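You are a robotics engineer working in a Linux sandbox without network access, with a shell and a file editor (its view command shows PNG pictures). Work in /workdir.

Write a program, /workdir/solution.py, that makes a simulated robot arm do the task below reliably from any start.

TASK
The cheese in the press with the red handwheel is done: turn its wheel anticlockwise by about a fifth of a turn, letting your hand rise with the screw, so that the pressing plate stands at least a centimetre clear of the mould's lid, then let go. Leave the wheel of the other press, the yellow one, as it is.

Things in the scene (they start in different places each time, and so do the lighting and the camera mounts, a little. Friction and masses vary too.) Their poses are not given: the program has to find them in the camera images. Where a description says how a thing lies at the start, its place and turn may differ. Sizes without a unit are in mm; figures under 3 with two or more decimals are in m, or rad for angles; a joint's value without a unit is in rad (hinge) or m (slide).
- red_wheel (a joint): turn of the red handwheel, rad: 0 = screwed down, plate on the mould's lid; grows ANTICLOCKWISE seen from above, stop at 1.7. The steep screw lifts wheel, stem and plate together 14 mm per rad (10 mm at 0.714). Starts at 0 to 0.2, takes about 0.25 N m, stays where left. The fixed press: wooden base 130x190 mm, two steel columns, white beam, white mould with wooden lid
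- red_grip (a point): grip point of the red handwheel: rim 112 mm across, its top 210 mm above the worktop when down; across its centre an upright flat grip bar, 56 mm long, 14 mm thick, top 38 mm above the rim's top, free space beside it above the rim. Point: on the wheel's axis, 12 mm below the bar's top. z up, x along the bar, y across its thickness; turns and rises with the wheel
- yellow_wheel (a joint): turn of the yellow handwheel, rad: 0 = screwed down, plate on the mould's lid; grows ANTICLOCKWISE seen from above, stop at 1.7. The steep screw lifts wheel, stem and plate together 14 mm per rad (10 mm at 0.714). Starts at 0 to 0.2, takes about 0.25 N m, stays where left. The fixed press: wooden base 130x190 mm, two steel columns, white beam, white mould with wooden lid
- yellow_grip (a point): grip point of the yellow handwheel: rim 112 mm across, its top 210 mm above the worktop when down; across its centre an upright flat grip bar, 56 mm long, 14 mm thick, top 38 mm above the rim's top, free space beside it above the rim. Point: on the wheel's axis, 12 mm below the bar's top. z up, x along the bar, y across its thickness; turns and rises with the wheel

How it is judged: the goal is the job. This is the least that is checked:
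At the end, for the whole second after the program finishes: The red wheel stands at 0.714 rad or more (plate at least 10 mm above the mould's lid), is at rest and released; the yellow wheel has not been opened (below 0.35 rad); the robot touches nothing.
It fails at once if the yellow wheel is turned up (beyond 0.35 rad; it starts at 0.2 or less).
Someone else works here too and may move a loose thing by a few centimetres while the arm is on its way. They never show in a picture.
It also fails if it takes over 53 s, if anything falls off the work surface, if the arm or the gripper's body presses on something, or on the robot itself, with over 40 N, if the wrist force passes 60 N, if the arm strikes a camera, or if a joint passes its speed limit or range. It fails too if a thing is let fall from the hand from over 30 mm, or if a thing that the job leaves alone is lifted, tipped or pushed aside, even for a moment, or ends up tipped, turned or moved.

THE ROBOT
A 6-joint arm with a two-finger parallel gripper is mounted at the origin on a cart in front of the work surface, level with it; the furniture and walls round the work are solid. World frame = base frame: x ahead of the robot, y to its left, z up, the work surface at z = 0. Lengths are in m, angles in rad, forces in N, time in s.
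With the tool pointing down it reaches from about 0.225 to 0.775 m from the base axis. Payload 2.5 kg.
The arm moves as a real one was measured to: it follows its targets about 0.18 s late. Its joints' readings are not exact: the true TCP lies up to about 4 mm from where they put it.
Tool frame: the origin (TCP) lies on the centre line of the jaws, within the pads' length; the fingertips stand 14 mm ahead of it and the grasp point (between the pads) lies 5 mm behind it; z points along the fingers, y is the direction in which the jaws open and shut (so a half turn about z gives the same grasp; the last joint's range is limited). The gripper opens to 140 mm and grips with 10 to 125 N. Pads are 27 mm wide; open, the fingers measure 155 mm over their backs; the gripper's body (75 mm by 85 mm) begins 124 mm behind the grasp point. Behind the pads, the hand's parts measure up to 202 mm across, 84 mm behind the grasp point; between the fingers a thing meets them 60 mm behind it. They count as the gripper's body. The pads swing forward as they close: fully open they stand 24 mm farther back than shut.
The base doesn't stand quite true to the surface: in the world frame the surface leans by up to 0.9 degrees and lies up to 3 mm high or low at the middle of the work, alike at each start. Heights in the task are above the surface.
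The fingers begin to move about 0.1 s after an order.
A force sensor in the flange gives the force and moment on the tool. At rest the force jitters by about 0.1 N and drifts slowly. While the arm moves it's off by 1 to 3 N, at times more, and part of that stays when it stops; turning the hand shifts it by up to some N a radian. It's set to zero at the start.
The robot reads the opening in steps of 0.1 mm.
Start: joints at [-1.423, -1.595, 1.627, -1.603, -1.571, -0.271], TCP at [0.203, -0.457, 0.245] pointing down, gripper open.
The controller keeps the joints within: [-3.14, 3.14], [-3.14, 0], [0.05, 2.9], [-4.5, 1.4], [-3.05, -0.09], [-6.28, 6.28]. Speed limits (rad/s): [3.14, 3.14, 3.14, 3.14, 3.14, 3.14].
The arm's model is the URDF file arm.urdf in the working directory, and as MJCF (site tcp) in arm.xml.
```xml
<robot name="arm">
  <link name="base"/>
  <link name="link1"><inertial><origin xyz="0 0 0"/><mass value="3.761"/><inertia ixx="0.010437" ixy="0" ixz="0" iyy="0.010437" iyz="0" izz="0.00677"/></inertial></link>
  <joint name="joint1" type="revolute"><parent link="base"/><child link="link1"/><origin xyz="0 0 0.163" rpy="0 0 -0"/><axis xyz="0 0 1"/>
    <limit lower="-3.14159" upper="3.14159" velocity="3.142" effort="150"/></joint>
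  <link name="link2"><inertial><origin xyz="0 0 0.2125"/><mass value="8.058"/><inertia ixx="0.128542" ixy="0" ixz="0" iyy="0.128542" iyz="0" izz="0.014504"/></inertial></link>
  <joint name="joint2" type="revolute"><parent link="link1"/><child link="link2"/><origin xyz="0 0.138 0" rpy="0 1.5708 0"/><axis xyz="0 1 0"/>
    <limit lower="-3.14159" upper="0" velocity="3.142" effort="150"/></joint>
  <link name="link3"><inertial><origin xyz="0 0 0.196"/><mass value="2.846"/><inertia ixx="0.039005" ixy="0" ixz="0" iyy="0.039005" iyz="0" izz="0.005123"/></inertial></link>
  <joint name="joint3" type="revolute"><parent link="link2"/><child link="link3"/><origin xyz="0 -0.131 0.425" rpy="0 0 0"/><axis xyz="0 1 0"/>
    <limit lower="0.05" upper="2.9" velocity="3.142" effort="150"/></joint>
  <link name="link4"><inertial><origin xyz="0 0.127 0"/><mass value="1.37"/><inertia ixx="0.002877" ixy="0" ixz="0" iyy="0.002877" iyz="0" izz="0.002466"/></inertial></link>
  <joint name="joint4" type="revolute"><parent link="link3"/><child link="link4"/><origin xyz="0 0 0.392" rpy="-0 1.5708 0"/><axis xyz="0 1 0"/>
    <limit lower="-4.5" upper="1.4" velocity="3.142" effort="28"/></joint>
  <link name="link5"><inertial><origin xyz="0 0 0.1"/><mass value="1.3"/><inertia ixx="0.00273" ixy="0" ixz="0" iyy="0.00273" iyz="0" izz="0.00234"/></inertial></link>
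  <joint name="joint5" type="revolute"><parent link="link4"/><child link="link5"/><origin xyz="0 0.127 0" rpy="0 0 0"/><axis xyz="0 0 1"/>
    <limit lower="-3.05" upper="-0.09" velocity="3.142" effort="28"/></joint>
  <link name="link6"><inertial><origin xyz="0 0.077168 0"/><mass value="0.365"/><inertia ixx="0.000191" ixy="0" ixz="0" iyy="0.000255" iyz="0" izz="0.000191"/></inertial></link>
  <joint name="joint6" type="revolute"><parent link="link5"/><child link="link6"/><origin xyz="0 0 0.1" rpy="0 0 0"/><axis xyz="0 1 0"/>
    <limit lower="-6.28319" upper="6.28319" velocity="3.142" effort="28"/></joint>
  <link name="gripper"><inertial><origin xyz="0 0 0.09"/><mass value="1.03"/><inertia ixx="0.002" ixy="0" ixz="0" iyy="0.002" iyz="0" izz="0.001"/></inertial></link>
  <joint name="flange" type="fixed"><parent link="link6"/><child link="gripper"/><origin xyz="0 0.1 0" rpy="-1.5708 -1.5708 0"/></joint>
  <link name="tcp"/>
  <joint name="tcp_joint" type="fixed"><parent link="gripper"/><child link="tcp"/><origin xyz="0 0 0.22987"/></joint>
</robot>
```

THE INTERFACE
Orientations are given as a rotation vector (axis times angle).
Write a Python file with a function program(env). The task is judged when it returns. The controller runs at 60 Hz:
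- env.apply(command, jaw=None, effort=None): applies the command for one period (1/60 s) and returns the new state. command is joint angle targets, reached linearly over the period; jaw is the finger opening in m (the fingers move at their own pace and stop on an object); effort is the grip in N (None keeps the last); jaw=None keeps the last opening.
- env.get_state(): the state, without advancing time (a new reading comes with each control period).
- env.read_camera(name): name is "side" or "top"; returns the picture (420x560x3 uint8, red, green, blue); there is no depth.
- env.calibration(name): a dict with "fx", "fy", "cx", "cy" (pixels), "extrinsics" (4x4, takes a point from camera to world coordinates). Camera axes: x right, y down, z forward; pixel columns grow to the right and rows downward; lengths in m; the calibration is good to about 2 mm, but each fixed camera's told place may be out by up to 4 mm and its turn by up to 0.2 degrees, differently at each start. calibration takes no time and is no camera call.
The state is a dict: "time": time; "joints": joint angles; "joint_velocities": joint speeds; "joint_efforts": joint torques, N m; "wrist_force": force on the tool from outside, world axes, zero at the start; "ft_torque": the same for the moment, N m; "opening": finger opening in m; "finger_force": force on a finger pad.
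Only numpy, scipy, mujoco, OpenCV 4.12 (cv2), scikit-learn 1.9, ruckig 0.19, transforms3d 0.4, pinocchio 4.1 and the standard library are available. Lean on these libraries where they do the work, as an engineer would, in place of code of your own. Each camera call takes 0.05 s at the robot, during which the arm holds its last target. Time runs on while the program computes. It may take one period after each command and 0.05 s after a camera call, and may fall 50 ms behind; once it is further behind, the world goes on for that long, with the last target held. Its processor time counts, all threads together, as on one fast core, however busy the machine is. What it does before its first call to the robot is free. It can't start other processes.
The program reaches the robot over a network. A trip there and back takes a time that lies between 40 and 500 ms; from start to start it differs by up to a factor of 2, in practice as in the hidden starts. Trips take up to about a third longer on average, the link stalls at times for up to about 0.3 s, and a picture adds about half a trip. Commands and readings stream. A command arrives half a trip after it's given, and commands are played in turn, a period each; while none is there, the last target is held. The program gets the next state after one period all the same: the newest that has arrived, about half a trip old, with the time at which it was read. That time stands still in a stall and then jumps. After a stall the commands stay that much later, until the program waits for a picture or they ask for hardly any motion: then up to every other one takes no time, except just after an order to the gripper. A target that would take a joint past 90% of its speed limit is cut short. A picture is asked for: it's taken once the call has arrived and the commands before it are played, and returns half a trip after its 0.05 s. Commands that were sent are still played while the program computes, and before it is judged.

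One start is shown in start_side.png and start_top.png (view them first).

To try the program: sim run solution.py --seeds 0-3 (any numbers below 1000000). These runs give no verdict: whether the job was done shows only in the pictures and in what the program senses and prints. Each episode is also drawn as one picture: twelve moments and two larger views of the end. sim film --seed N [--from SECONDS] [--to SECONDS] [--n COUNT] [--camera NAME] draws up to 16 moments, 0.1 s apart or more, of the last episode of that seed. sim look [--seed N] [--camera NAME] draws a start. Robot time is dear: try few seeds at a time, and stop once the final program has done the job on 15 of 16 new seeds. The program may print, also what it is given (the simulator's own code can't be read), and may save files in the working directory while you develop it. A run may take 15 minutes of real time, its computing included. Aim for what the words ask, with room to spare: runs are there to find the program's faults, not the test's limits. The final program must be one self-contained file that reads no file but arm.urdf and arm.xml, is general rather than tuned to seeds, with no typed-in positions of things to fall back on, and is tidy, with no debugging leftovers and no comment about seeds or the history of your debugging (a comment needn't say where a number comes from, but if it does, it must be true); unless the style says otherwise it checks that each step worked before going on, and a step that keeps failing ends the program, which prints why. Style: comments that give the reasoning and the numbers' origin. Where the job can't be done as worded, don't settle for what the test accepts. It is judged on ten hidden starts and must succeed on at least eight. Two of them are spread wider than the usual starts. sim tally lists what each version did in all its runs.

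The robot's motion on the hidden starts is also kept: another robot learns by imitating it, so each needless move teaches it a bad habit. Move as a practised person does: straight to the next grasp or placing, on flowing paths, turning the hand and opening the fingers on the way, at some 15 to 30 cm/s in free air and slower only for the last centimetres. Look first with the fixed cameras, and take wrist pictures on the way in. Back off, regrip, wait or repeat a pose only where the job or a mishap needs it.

View /workdir/start_side.png

View /workdir/start_top.png

```bash
cd /workdir; ls -la; cat arm.xml; sim --help; sim run --help; sim look --help; nproc
```

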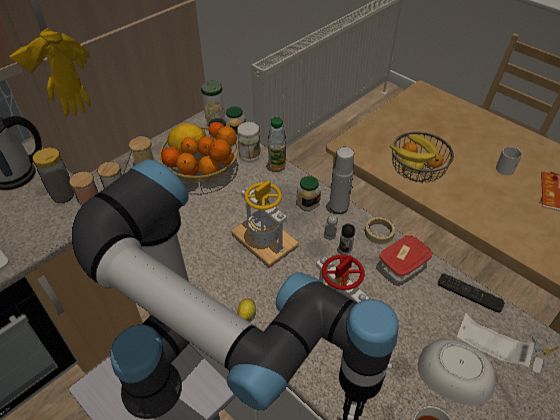

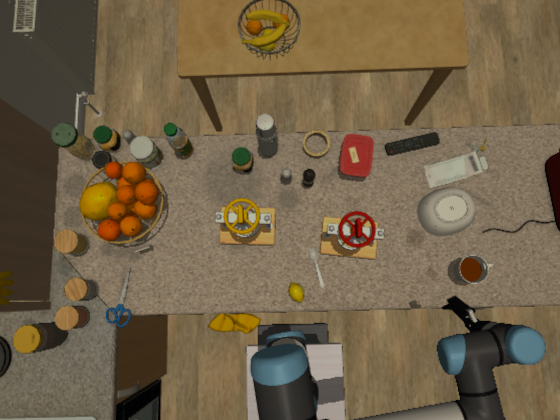

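```text
total 736
drwxr-xr-x  3 agent agent   4096 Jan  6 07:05 .
drwxr-xr-x 23 root  root    4096 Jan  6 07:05 ..
-rw-r--r--  1 agent agent   2854 Jan  1  1970 arm.urdf
-rw-r--r--  1 agent agent   1910 Jan  1  1970 arm.xml
drwxr-xr-x  2 agent agent   4096 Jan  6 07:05 pics
-rw-r--r--  1 agent agent 401699 Jan  1  1970 start_side.png
-rw-r--r--  1 agent agent 324783 Jan  1  1970 start_top.png
<mujoco model="arm">
  <compiler angle="radian" eulerseq="XYZ"/>
  <worldbody>
    <body name="link1" pos="0 0 0.163" euler="0 0 -0">
      <joint name="joint1" axis="0 0 1" range="-3.14159 3.14159" armature="2.92"/>
      <inertial pos="0 0 0" mass="3.761" fullinertia="0.010437 0.010437 0.00677 0 0 0"/>
      <body name="link2" pos="0 0.138 0" euler="0 1.5708 0">
        <joint name="joint2" axis="0 1 0" range="-3.14159 0" armature="2.93"/>
        <inertial pos="0 0 0.2125" mass="8.058" fullinertia="0.128542 0.128542 0.014504 0 0 0"/>
        <body name="link3" pos="0 -0.131 0.425" euler="0 0 0">
          <joint name="joint3" axis="0 1 0" range="0.05 2.9" armature="2.59"/>
          <inertial pos="0 0 0.196" mass="2.846" fullinertia="0.039005 0.039005 0.005123 0 0 0"/>
          <body name="link4" pos="0 0 0.392" euler="-0 1.5708 0">
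            <joint name="joint4" axis="0 1 0" range="-4.5 1.4" armature="0.304"/>
            <inertial pos="0 0.127 0" mass="1.37" fullinertia="0.002877 0.002877 0.002466 0 0 0"/>
            <body name="link5" pos="0 0.127 0" euler="0 0 0">
              <joint name="joint5" axis="0 0 1" range="-3.05 -0.09" armature="0.299"/>
              <inertial pos="0 0 0.1" mass="1.3" fullinertia="0.00273 0.00273 0.00234 0 0 0"/>
              <body name="link6" pos="0 0 0.1" euler="0 0 0">
                <joint name="joint6" axis="0 1 0" range="-6.28319 6.28319" armature="0.292"/>
                <inertial pos="0 0.077168 0" mass="0.365" fullinertia="0.000191 0.000255 0.000191 0 0 0"/>
                <body name="gripper" pos="0 0.1 0" euler="-1.5708 -1.5708 0">
                  <inertial pos="0 0 0.090" mass="1.03" diaginertia="0.002 0.002 0.001"/>
                  <site name="tcp" pos="0 0 0.22987"/>
                </body>
              </body>
            </body>
          </body>
        </body>
      </body>
    </body>
  </worldbody>
</mujoco>usage: sim [-h] {run,look,film,tally} ...

positional arguments:
  {run,look,film,tally}

options:
  -h, --help            show this help message and exit
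usage: sim run [-h] [--seeds SEEDS] [--film] program

positional arguments:
  program

options:
  -h, --help     show this help message and exit
  --seeds SEEDS
  --film
usage: sim look [-h] [--seed SEED] [--camera CAMERA]

options:
  -h, --help       show this help message and exit
  --seed SEED
  --camera CAMERA
4
```

```bash
cd /workdir; mkdir -p data; for s in 1 2 3; do sim look --seed $s; done; ls pics; cat > grab.py <<'E'
import numpy as np, pickle, time, os
def program(env):
    d={}
    for n in ("side","top"):
        d[n]=env.read_camera(n); d[n+"_cal"]=env.calibration(n)
        print(env.get_state()["time"])
    d["state"]=env.get_state()
    k=len(os.listdir("data"))
    pickle.dump(d,open(f"data/{k}.pkl","wb"))
    print(k,d["side_cal"],d["top_cal"],d["state"])
E
sim run grab.py --seeds 0-0; ls data
```

```text
picture: /workdir/pics/look_1.png
picture: /workdir/pics/look_2.png
picture: /workdir/pics/look_3.png
look_1.png
look_2.png
look_3.png
seed 0: ran (2.04 s)
  peaks (forces smoothed over 0.04 s; joint_speed as a share of its limit): {'wrist_N': 0.03, 'joint_speed': 0.0}
  printed:
    0.25
    0.6417
    0 {'fx': 510.71798424714893, 'fy': 510.71798424714893, 'cx': 285.36812909033836, 'cy': 207.87344399302552, 'extrinsics': array([[ 0.64857574, -0.55917159,  0.51640744, -0.20610908],
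           [-0.76094974, -0.46077731,  0.45677103, -0.62461146],
           [-0.01746455, -0.68921072, -0.72435045,  1.27099968],
           [ 0.        ,  0.        ,  0.        ,  1.        ]])} {'fx': 453.2353793729242, 'fy': 453.2353793729242, 'cx': 278.1649156389171, 'cy': 216.19134394326767, 'extrinsics': array([[ 0.00396907, -0.98629204,  0.1649614 ,  0.31693032],
           [-0.99996331, -0.00266234,  0.00814183,  0.03203161],
           [-0.00759104, -0.16498766, -0.98626642,  1.55304156],
           [ 0.        ,  0.        ,  0.        ,  1.        ]])} {'time': 0.6417, 'joints': array([-1.423296, -1.594512,  1.6272  , -1.6035  , -1.5708  , -0.271296]), 'joint_velocities': array([-1.39644334e-03, -2.12224316e-03, -5.60447070e-04,  4.72727649e-04,
           -7.97500607e-05, -1.21757686e-03]), 'joint_efforts': array([ 1.70693780e-01, -2.26605049e+01, -2.37267303e+01, -2.65090730e+00,
            1.51990371e-02,  1.43953430e-03]), 'wrist_force': array([-0.14266903, -0.00779984,  0.23624094]), 'ft_torque': array([0.00082379, 0.00415733, 0.00274707]), 'finger_force': 0.0, 'opening': 0.13994399999999999}
1 run
0.pkl
```

```bash
cd /workdir; sed -i 's/    print(k,d.*/    print(k)/' grab.py; sim run grab.py --seeds 1-11 | grep -v peaks | tr '\n' ' '; cat > mont.py <<'E'
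import pickle,cv2,numpy as np
for n in ("top","side"):
    ims=[pickle.load(open(f"data/{k}.pkl","rb"))[n][...,::-1] for k in range(12)]
    cv2.imwrite(f"m_{n}.png",np.vstack([np.hstack(ims[i*3:i*3+3]) for i in range(4)]))
for k in range(12):
    d=pickle.load(open(f"data/{k}.pkl","rb")); print(d["top_cal"]["extrinsics"][:3,3].round(3),d["side_cal"]["extrinsics"][:3,3].round(3),d["top_cal"]["fx"],d["side_cal"]["fx"])
E
python3 mont.py
```

View /workdir/m_top.png

View /workdir/m_side.png

```text
seed 1: ran (1.78 s)   printed:     0.175     0.4     2 seed 2: ran (1.99 s)   printed:     0.275     0.6     3 seed 3: ran (1.75 s)   printed:     0.1667     0.3917     1 seed 4: ran (1.83 s)   printed:     0.2083     0.4417     4 seed 5: ran (2.2 s)   printed:     0.4417     0.8     6 seed 6: ran (1.79 s)   printed:     0.175     0.425     5 seed 7: ran (1.89 s)   printed:     0.2     0.5167     7 seed 8: ran (1.97 s)   printed:     0.2583     0.575     8 seed 9: ran (1.79 s)   printed:     0.1833     0.4167     10 seed 10: ran (1.75 s)   printed:     0.175     0.3917     9 seed 11: ran (1.91 s)   printed:     0.2333     0.525     11 11 run [0.317 0.032 1.553] [-0.206 -0.625  1.271] 453.2353793729242 510.71798424714893
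[0.319 0.014 1.572] [-0.206 -0.629  1.285] 453.2353793729242 510.71798424714893
[0.319 0.021 1.55 ] [-0.188 -0.619  1.294] 453.2353793729242 510.71798424714893
[0.304 0.014 1.577] [-0.184 -0.626  1.289] 453.2353793729242 510.71798424714893
[0.321 0.019 1.548] [-0.199 -0.617  1.294] 453.2353793729242 510.71798424714893
[0.304 0.    1.577] [-0.202 -0.631  1.294] 453.2353793729242 510.71798424714893
[0.295 0.02  1.577] [-0.176 -0.629  1.279] 453.2353793729242 510.71798424714893
[0.321 0.031 1.546] [-0.204 -0.645  1.264] 453.2353793729242 510.71798424714893
[0.294 0.027 1.567] [-0.177 -0.615  1.286] 453.2353793729242 510.71798424714893
[0.307 0.017 1.58 ] [-0.191 -0.606  1.269] 453.2353793729242 510.71798424714893
[0.291 0.014 1.573] [-0.187 -0.645  1.279] 453.2353793729242 510.71798424714893
[0.297 0.018 1.547] [-0.202 -0.627  1.274] 453.2353793729242 510.71798424714893
```

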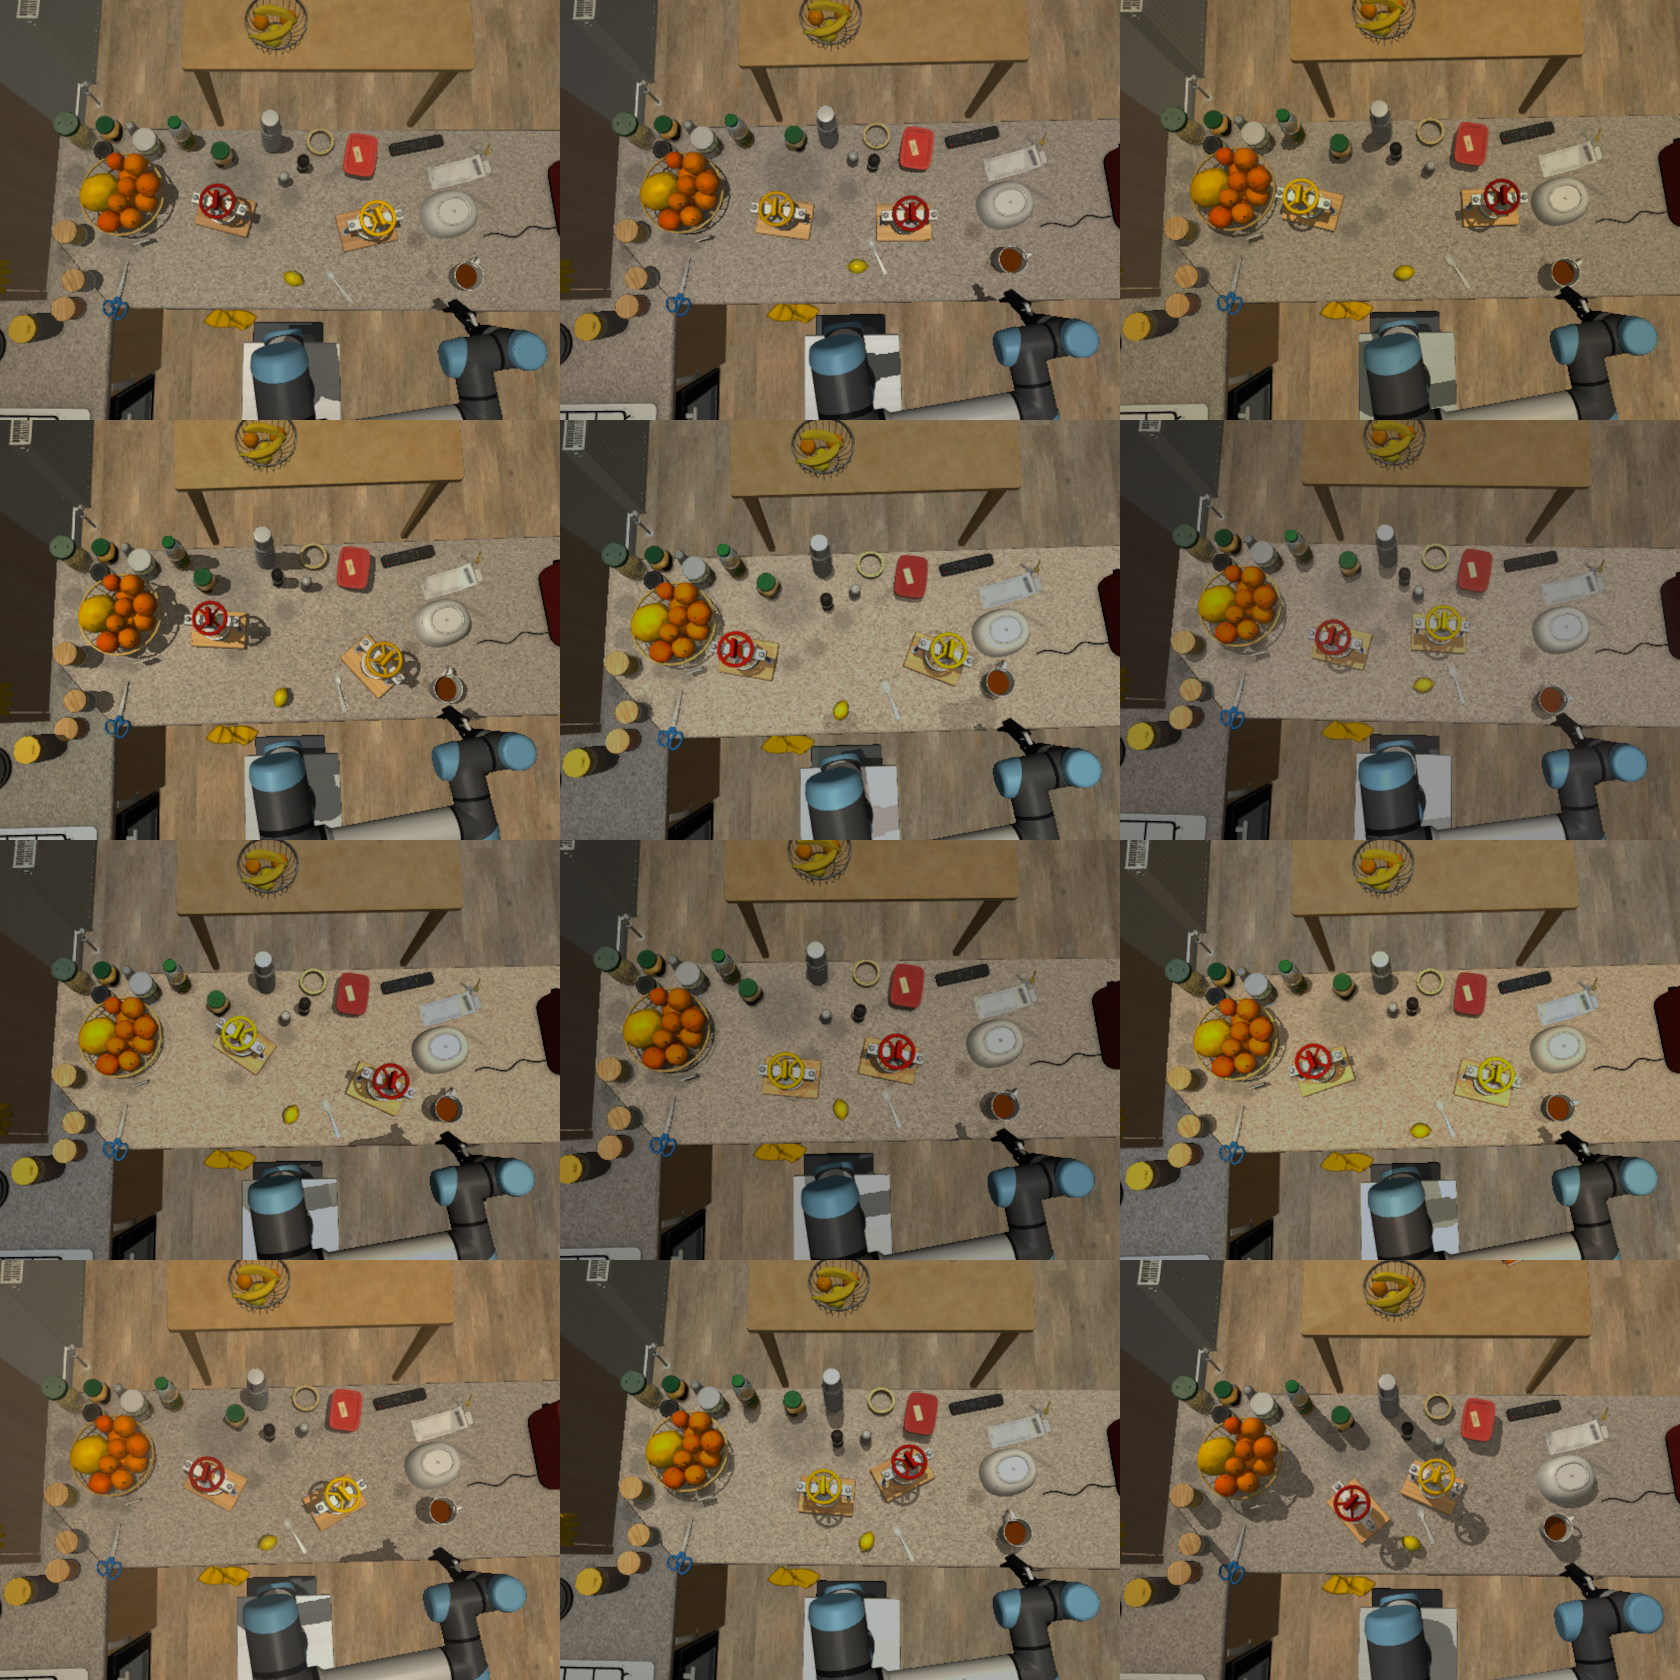

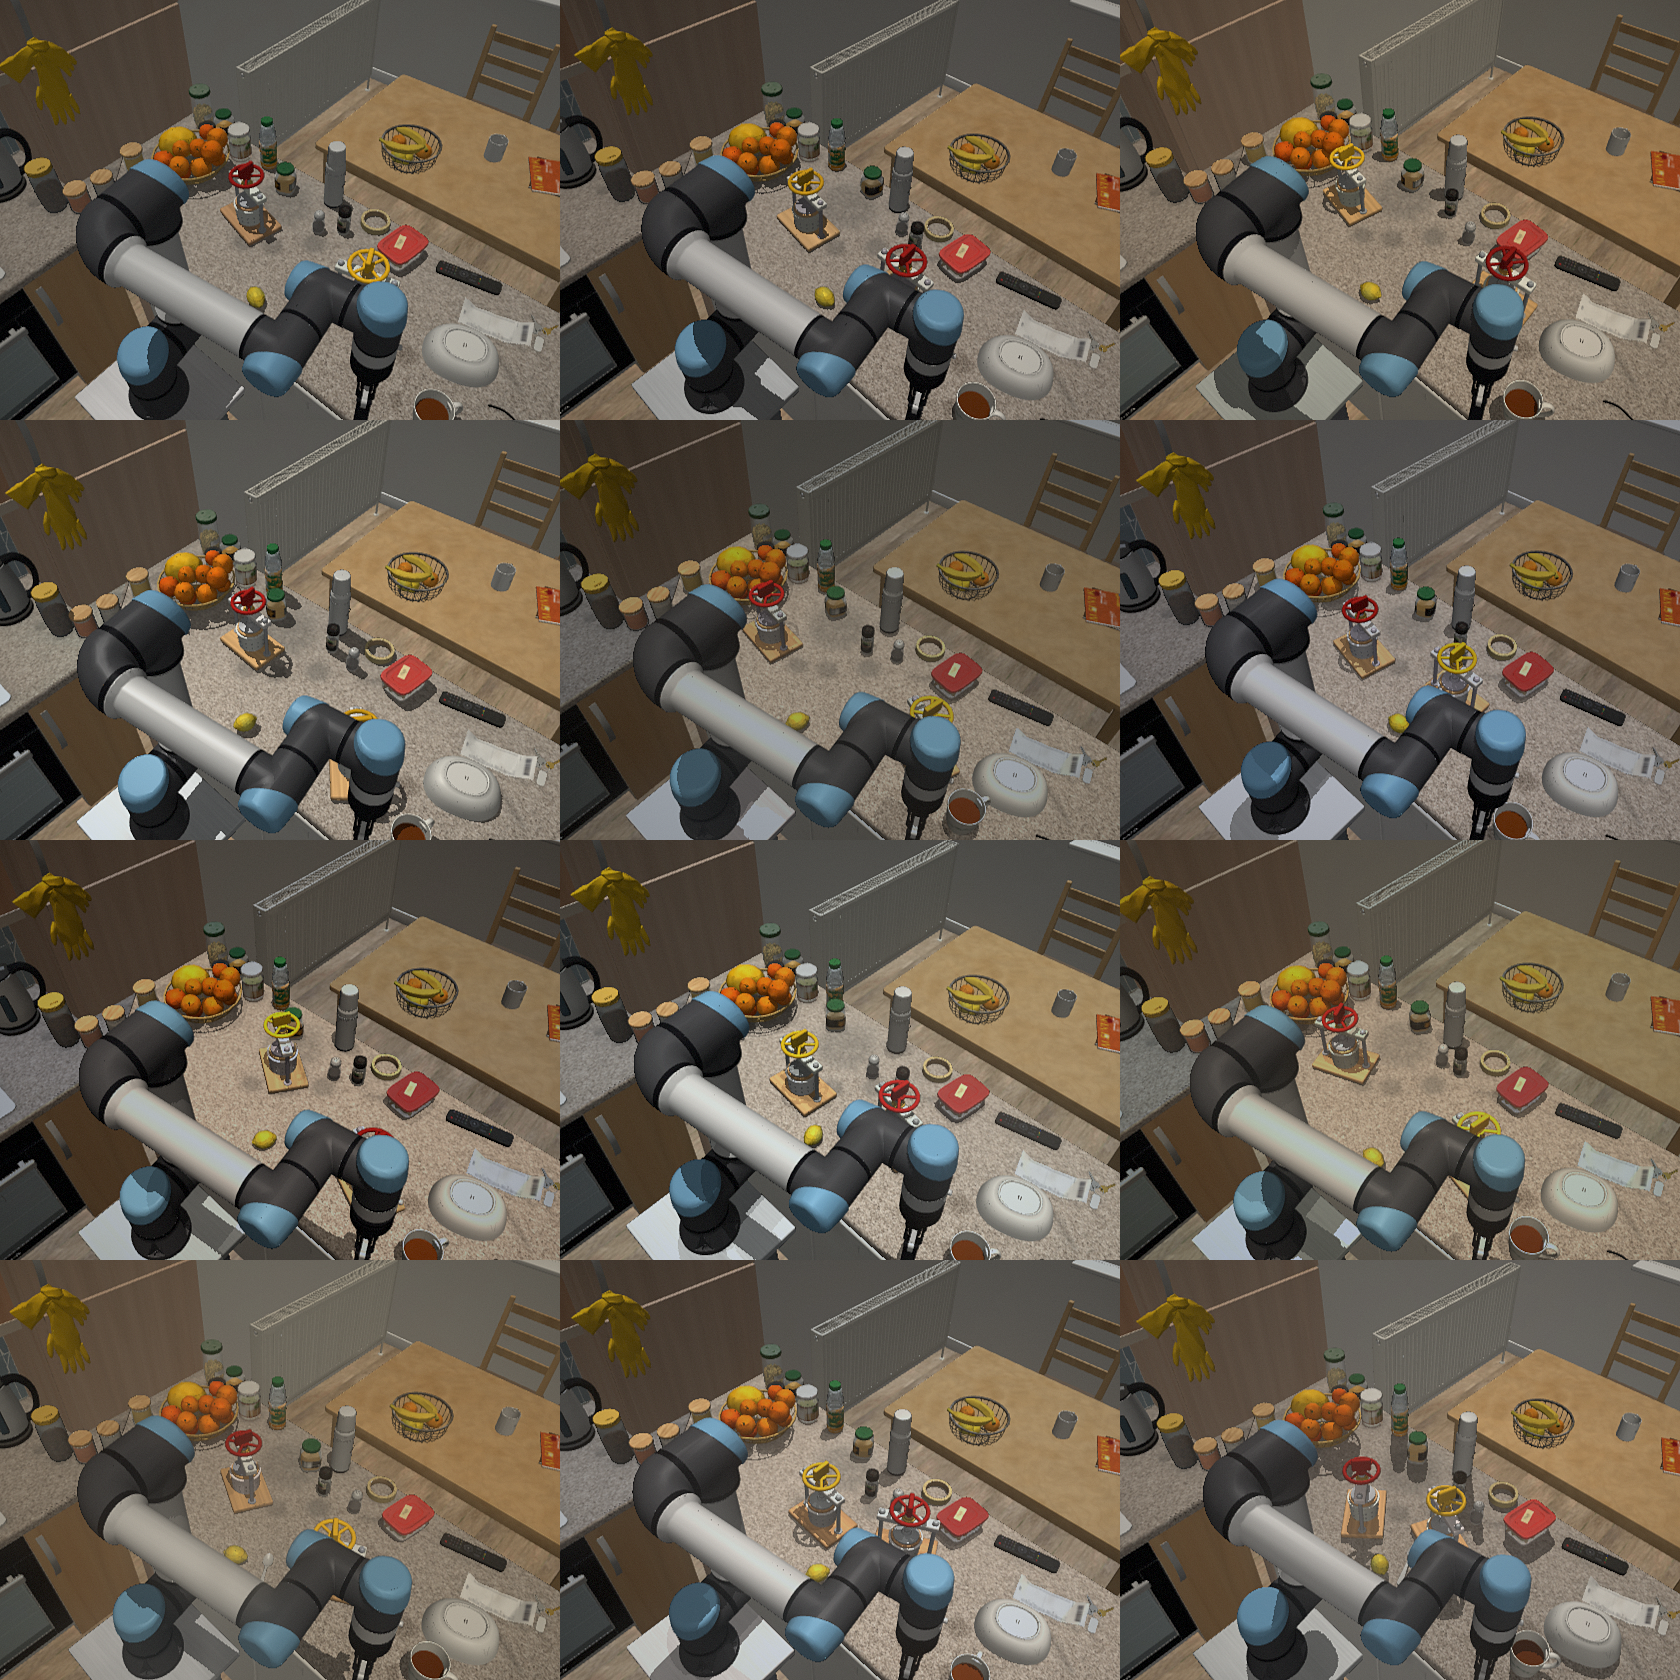

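```bash
cd /workdir; cat > zoom.py <<'E'
import pickle,cv2,numpy as np
T=[(217,202),(351,213),(382,197),(210,198),(176,229),(213,217),(391,241),(336,212),(193,220),(207,214),(349,202),(232,243)]
S=[(246,176),(346,261),(387,264),(248,181),(207,174),(240,189),(372,295),(339,255),(220,180),(244,183),(350,249),(242,210)]
for n,P in(("top",T),("side",S)):
    ims=[]
    for k,(u,v) in enumerate(P):
        im=pickle.load(open(f"data/{k}.pkl","rb"))[n][...,::-1]
        ims.append(cv2.resize(im[v-32:v+32,u-32:u+32],None,fx=6,fy=6,interpolation=cv2.INTER_NEAREST))
    cv2.imwrite(f"z_{n}.png",np.vstack([np.hstack(ims[i*4:i*4+4]) for i in range(3)]))
E
python3 zoom.py
```

View /workdir/z_top.png

View /workdir/z_side.png

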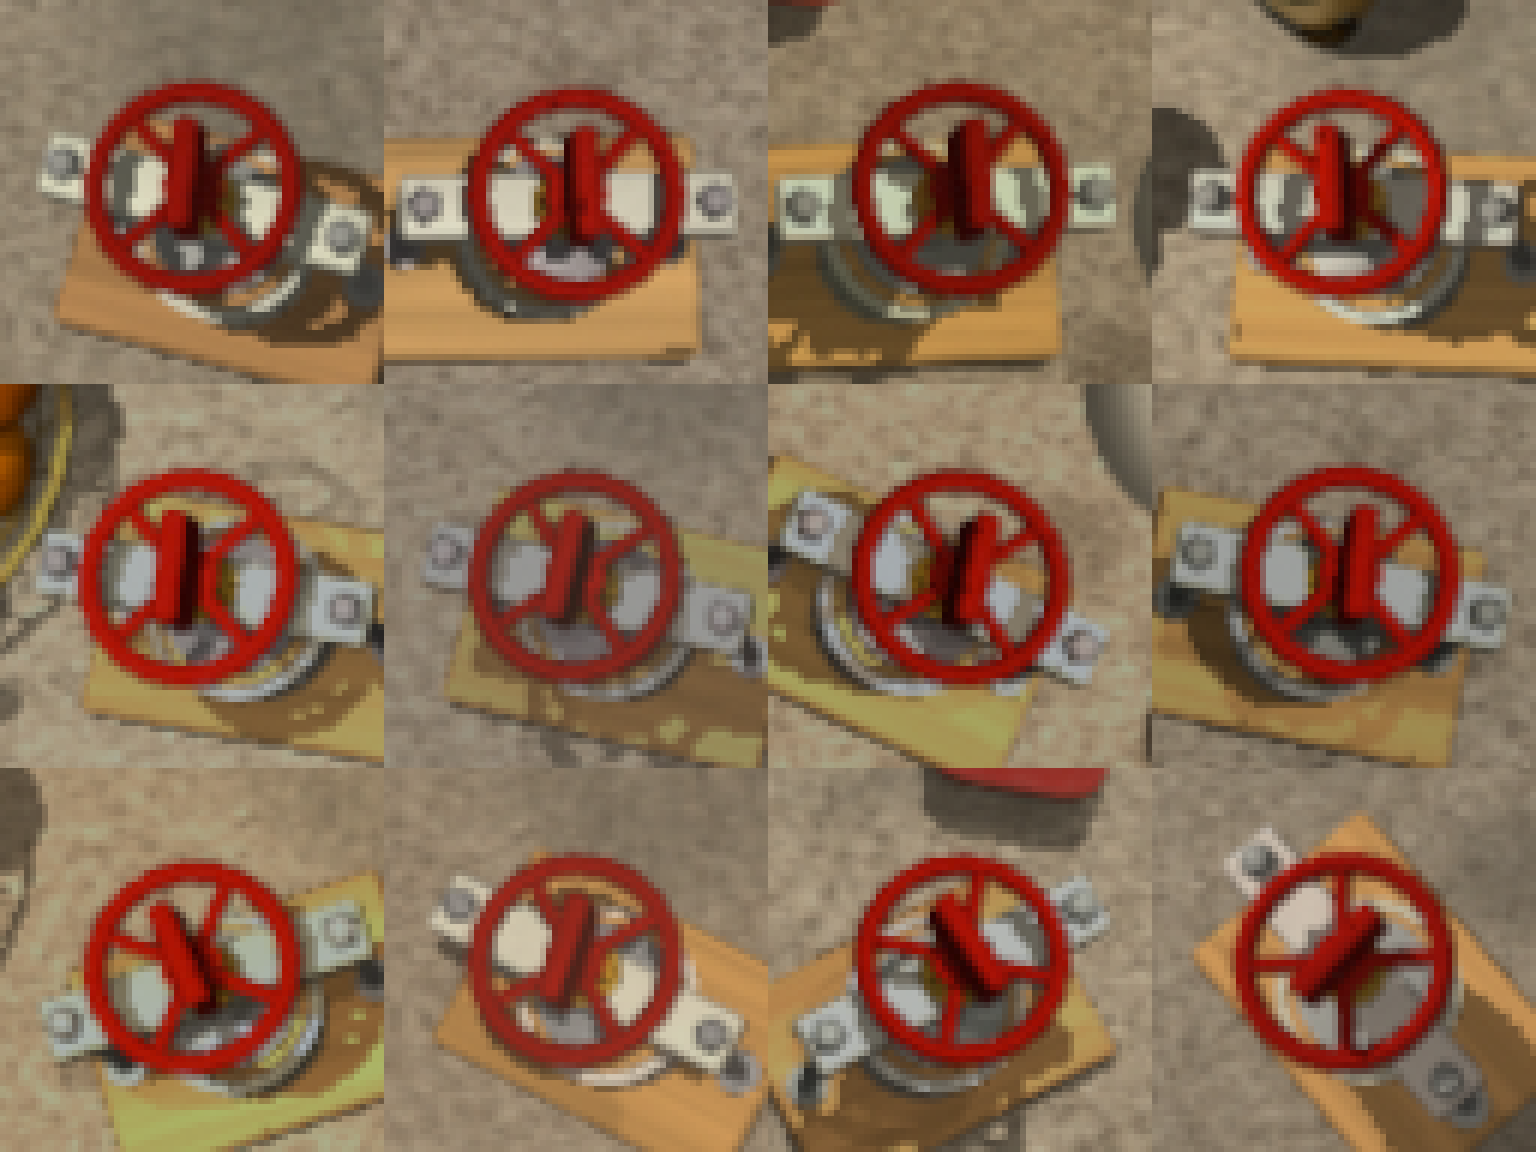

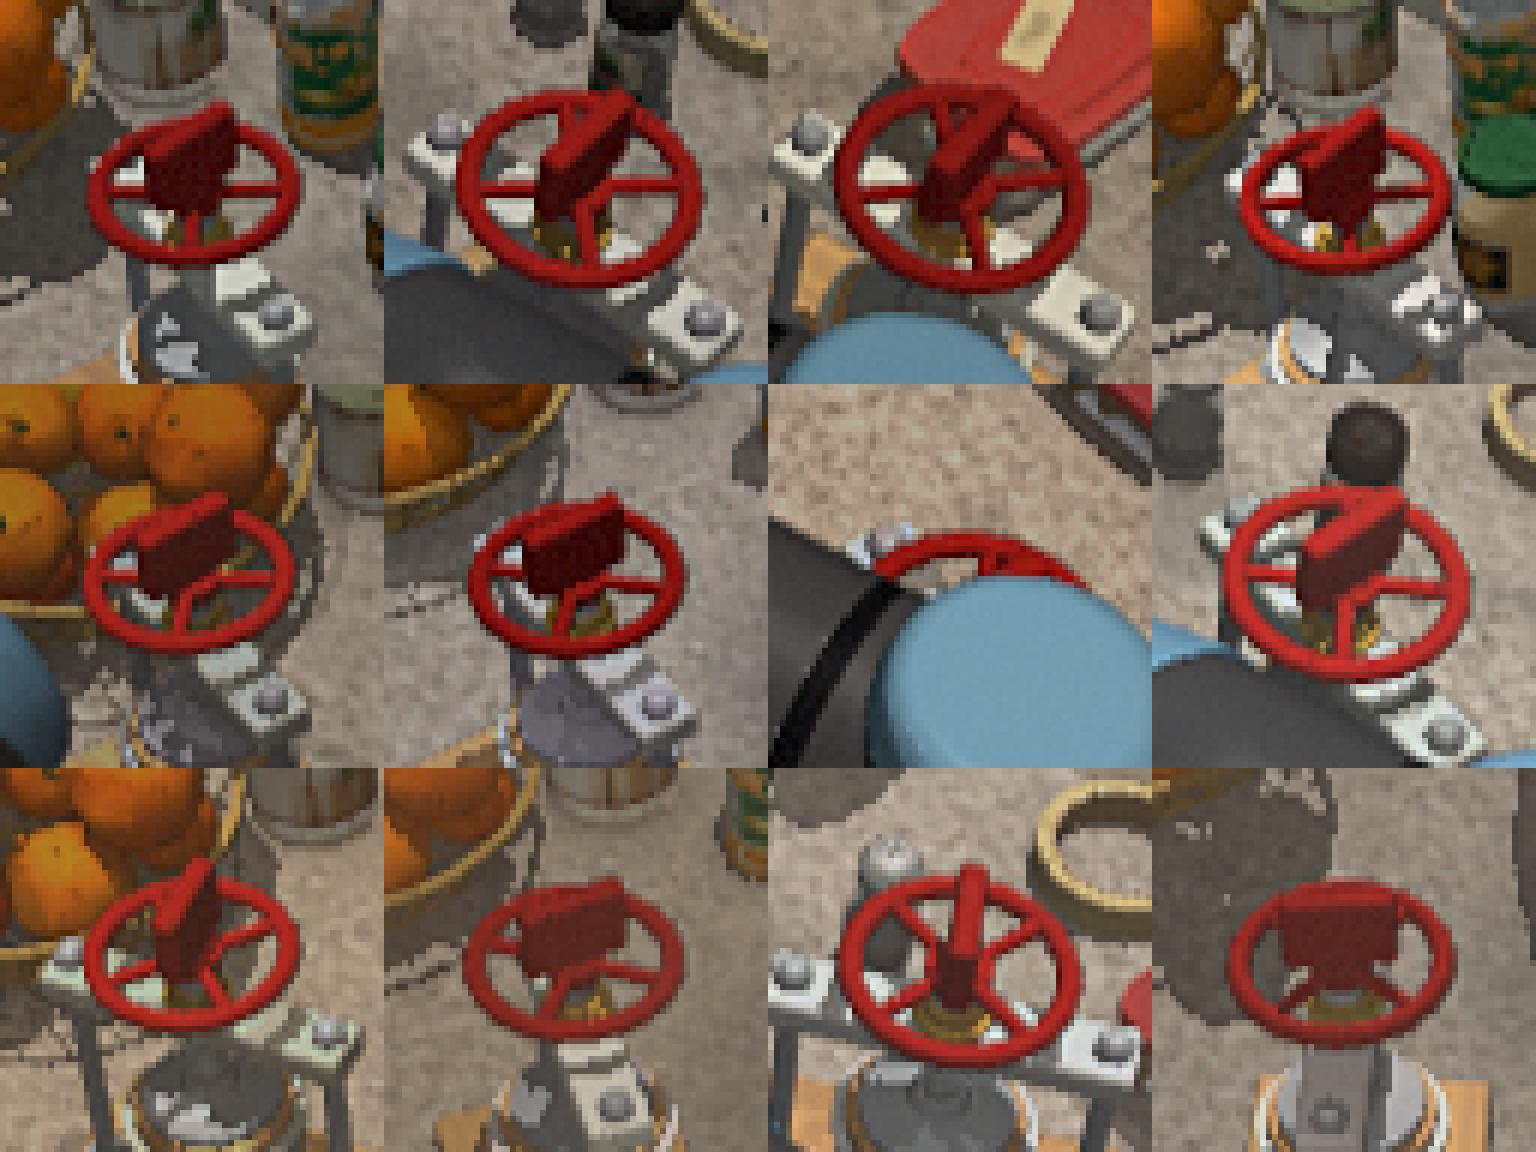

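```bash
cd /workdir; cat > vis.py <<'E'
import numpy as np, cv2
from scipy.optimize import least_squares
RIM_TOP=0.210; BAR=(0.056,0.014,0.038)
G=dict(R=0.051,r=0.005,sp=0.0035,hub=0.013,dz=0.0)
def project(cal,P):
    T=np.asarray(cal["extrinsics"]); c=(P-T[:3,3])@T[:3,:3]
    return np.stack([cal["fx"]*c[...,0]/c[...,2]+cal["cx"],cal["fy"]*c[...,1]/c[...,2]+cal["cy"]],-1)
def redness(im):
    f=im.astype(np.float32); r=f[...,0]
    return np.clip(((r-f[...,1:].max(-1))/(r+8)-0.25)/0.35,0,1)
def rect(cal,red,step=0.002):
    xs=np.arange(0.1,0.9,step); ys=np.arange(-0.7,0.7,step)
    X,Y=np.meshgrid(xs,ys,indexing="ij")
    uv=project(cal,np.stack([X,Y,np.full_like(X,0.206)],-1)).astype(np.float32)
    p=cv2.remap(red,uv[...,0],uv[...,1],cv2.INTER_LINEAR)
    a=np.arange(-35,36)*step; rr=np.hypot(*np.meshgrid(a,a))
    on=abs(rr-0.051)<0.004; off=(abs(rr-0.064)<0.004)|(abs(rr-0.038)<0.004)
    s=cv2.filter2D(p,-1,(on/on.sum()-off/off.sum()).astype(np.float32))
    i,j=np.unravel_index(s.argmax(),s.shape); best=s[i,j]; s[max(0,i-40):i+40,max(0,j-40):j+40]=0
    return xs[i],ys[j],best,s.max()
def segd(px,a,b):
    d=b-a; w=px[:,None]-a; t=np.clip((w*d).sum(-1)/((d*d).sum(-1)+1e-9),0,1)
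    return np.linalg.norm(w-t[...,None]*d,axis=-1).min(1)
def polyd(px,pts):
    h=cv2.convexHull(pts.astype(np.float32),returnPoints=False)[:,0]; p=pts[h]; e=np.roll(p,-1,0)-p
    n=np.stack([e[:,1],-e[:,0]],1)/np.linalg.norm(e,axis=1)[:,None]
    return (px@n.T-(p*n).sum(1)).max(1)
def sil(cal,px,pose,G=G):
    x,y,z,yaw=pose; c,s=np.cos(yaw),np.sin(yaw); R=np.array([[c,-s,0],[s,c,0],[0,0,1]]); o=np.array([x,y,z])
    P=lambda p:project(cal,p@R.T+o)
    T=np.asarray(cal["extrinsics"]); k=cal["fx"]/((o-T[:3,3])@T[:3,2])
    a=np.linspace(0,2*np.pi,25); ring=np.stack([np.cos(a),np.sin(a),0*a],1); dn=np.array([0,0,-G["r"]])
    rim=P(ring*G["R"]+dn)
    d=segd(px,rim[:-1],rim[1:])-k*G["r"]
    d=np.minimum(d,segd(px,rim[[3,9]],rim[[15,21]])-k*G["sp"])
    d=np.minimum(d,polyd(px,P(np.vstack([ring[:-1:2]*G["hub"]+[0,0,G["dz"]],ring[:-1:2]*G["hub"]+[0,0,-0.012]]))))
    box=np.array([[i*0.028,j*0.007,h] for i in(-1,1) for j in(-1,1) for h in(0,0.038)])
    d=np.minimum(d,polyd(px,P(box)))
    return np.clip(0.5-d/1.2,0,1)
def window(cal,red,p,h=24):
    u,v=np.round(project(cal,np.array(p)+[0,0,0.005])).astype(int)
    U,V=np.meshgrid(np.arange(u-h,u+h+1),np.arange(v-h,v+h+1))
    return np.stack([U.ravel(),V.ravel()],1).astype(float),red[V,U].ravel()
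if __name__=="__main__":
    import pickle,time
    out=[];allp=[]
    for k in range(12):
        d=pickle.load(open(f"data/{k}.pkl","rb")); t=time.time()
        red=redness(d["top"]); x,y,b,b2=rect(d["top_cal"],red); z=0.2114
        px,obs=window(d["top_cal"],red,[x,y,z])
        ys=np.arange(-90,90,10)*np.pi/180; c=[((sil(d["top_cal"],px,[x,y,z,a])-obs)**2).sum() for a in ys]
        yaw=ys[np.argmin(c)]; res=[];row=[]
        p0=[x,y,yaw]
        for n in("top","side"):
            cal=d[n+"_cal"]; px,obs=window(cal,redness(d[n]),[p0[0],p0[1],z])
            r=least_squares(lambda p:sil(cal,px,[p[0],p[1],z,p[2]])-obs,p0,x_scale=[.001,.001,.03],max_nfev=15)
            p0=r.x; m=sil(cal,px,[p0[0],p0[1],z,p0[2]]); res.append((r.x,np.minimum(m,obs).sum()/np.maximum(m,obs).sum()))
            row.append(np.stack([m,m,obs],-1).reshape(49,49,3))
            allp.append((cal,px,obs,[p0[0],p0[1],z,p0[2]],res[-1][1]))
        out.append(np.vstack(row))
        print(k,"%.2f %.2f"%(b,b2),res[0][0].round(4),((res[1][0]-res[0][0])*1000).round(1),"iou %.2f %.2f"%(res[0][1],res[1][1]),"t %.2f"%(time.time()-t))
    cv2.imwrite("fit.png",cv2.resize((np.vstack([np.hstack(out[:6]),np.hstack(out[6:])])*255).astype(np.uint8),None,fx=5,fy=5,interpolation=0))
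    ks=list(G)
    r=least_squares(lambda g:np.concatenate([sil(c,px,p,dict(zip(ks,g)))-o for c,px,o,p,i in allp if i>.75]),[G[k] for k in ks],x_scale=.001);print(ks,r.x)
E
OMP_NUM_THREADS=1 python3 vis.py
```

View /workdir/fit.png

```text
0 0.84 0.27 [ 0.5889  0.2298 -0.0672] [ -7.9   0.6 -10.8] iou 0.82 0.81 t 0.40
1 0.87 0.28 [ 0.5298 -0.188   0.013 ] [ 0.9  0.5 18.9] iou 0.83 0.84 t 0.29
2 0.83 0.25 [ 0.5649 -0.2893  0.0269] [ 4.5 -9.2 -1.2] iou 0.81 0.61 t 0.45
3 0.85 0.27 [0.5902 0.2423 0.0529] [-0.1  7.   9.4] iou 0.81 0.79 t 0.36
4 0.86 0.24 [ 0.5198  0.3298 -0.0857] [0.9 0.  5.8] iou 0.80 0.51 t 0.33
5 0.82 0.22 [ 0.5146  0.2234 -0.189 ] [ 4.4  3.6 -8.6] iou 0.78 0.81 t 0.34
6 0.85 0.25 [ 0.4514 -0.3118 -0.2681] [ 2.8  1.5 72.6] iou 0.82 0.16 t 0.45
7 0.87 0.26 [ 0.5317 -0.1681 -0.1366] [-2.6  2.2 11.8] iou 0.81 0.76 t 0.38
8 0.86 0.25 [0.5292 0.2815 0.4061] [ 1.  -6.1  4.4] iou 0.80 0.54 t 0.38
9 0.83 0.26 [ 0.5415  0.2294 -0.3126] [-1.1  5.7 -0.5] iou 0.81 0.76 t 0.41
10 0.85 0.25 [ 0.5812 -0.1703  0.5694] [-9.6  3.6  6.6] iou 0.82 0.79 t 0.41
11 0.86 0.26 [ 0.464   0.1713 -0.7288] [9.3 6.8 7.9] iou 0.83 0.81 t 0.42
['R', 'r', 'sp', 'hub', 'dz'] [ 0.04981826  0.00528033  0.00400618  0.01511337 -0.00139412]
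```

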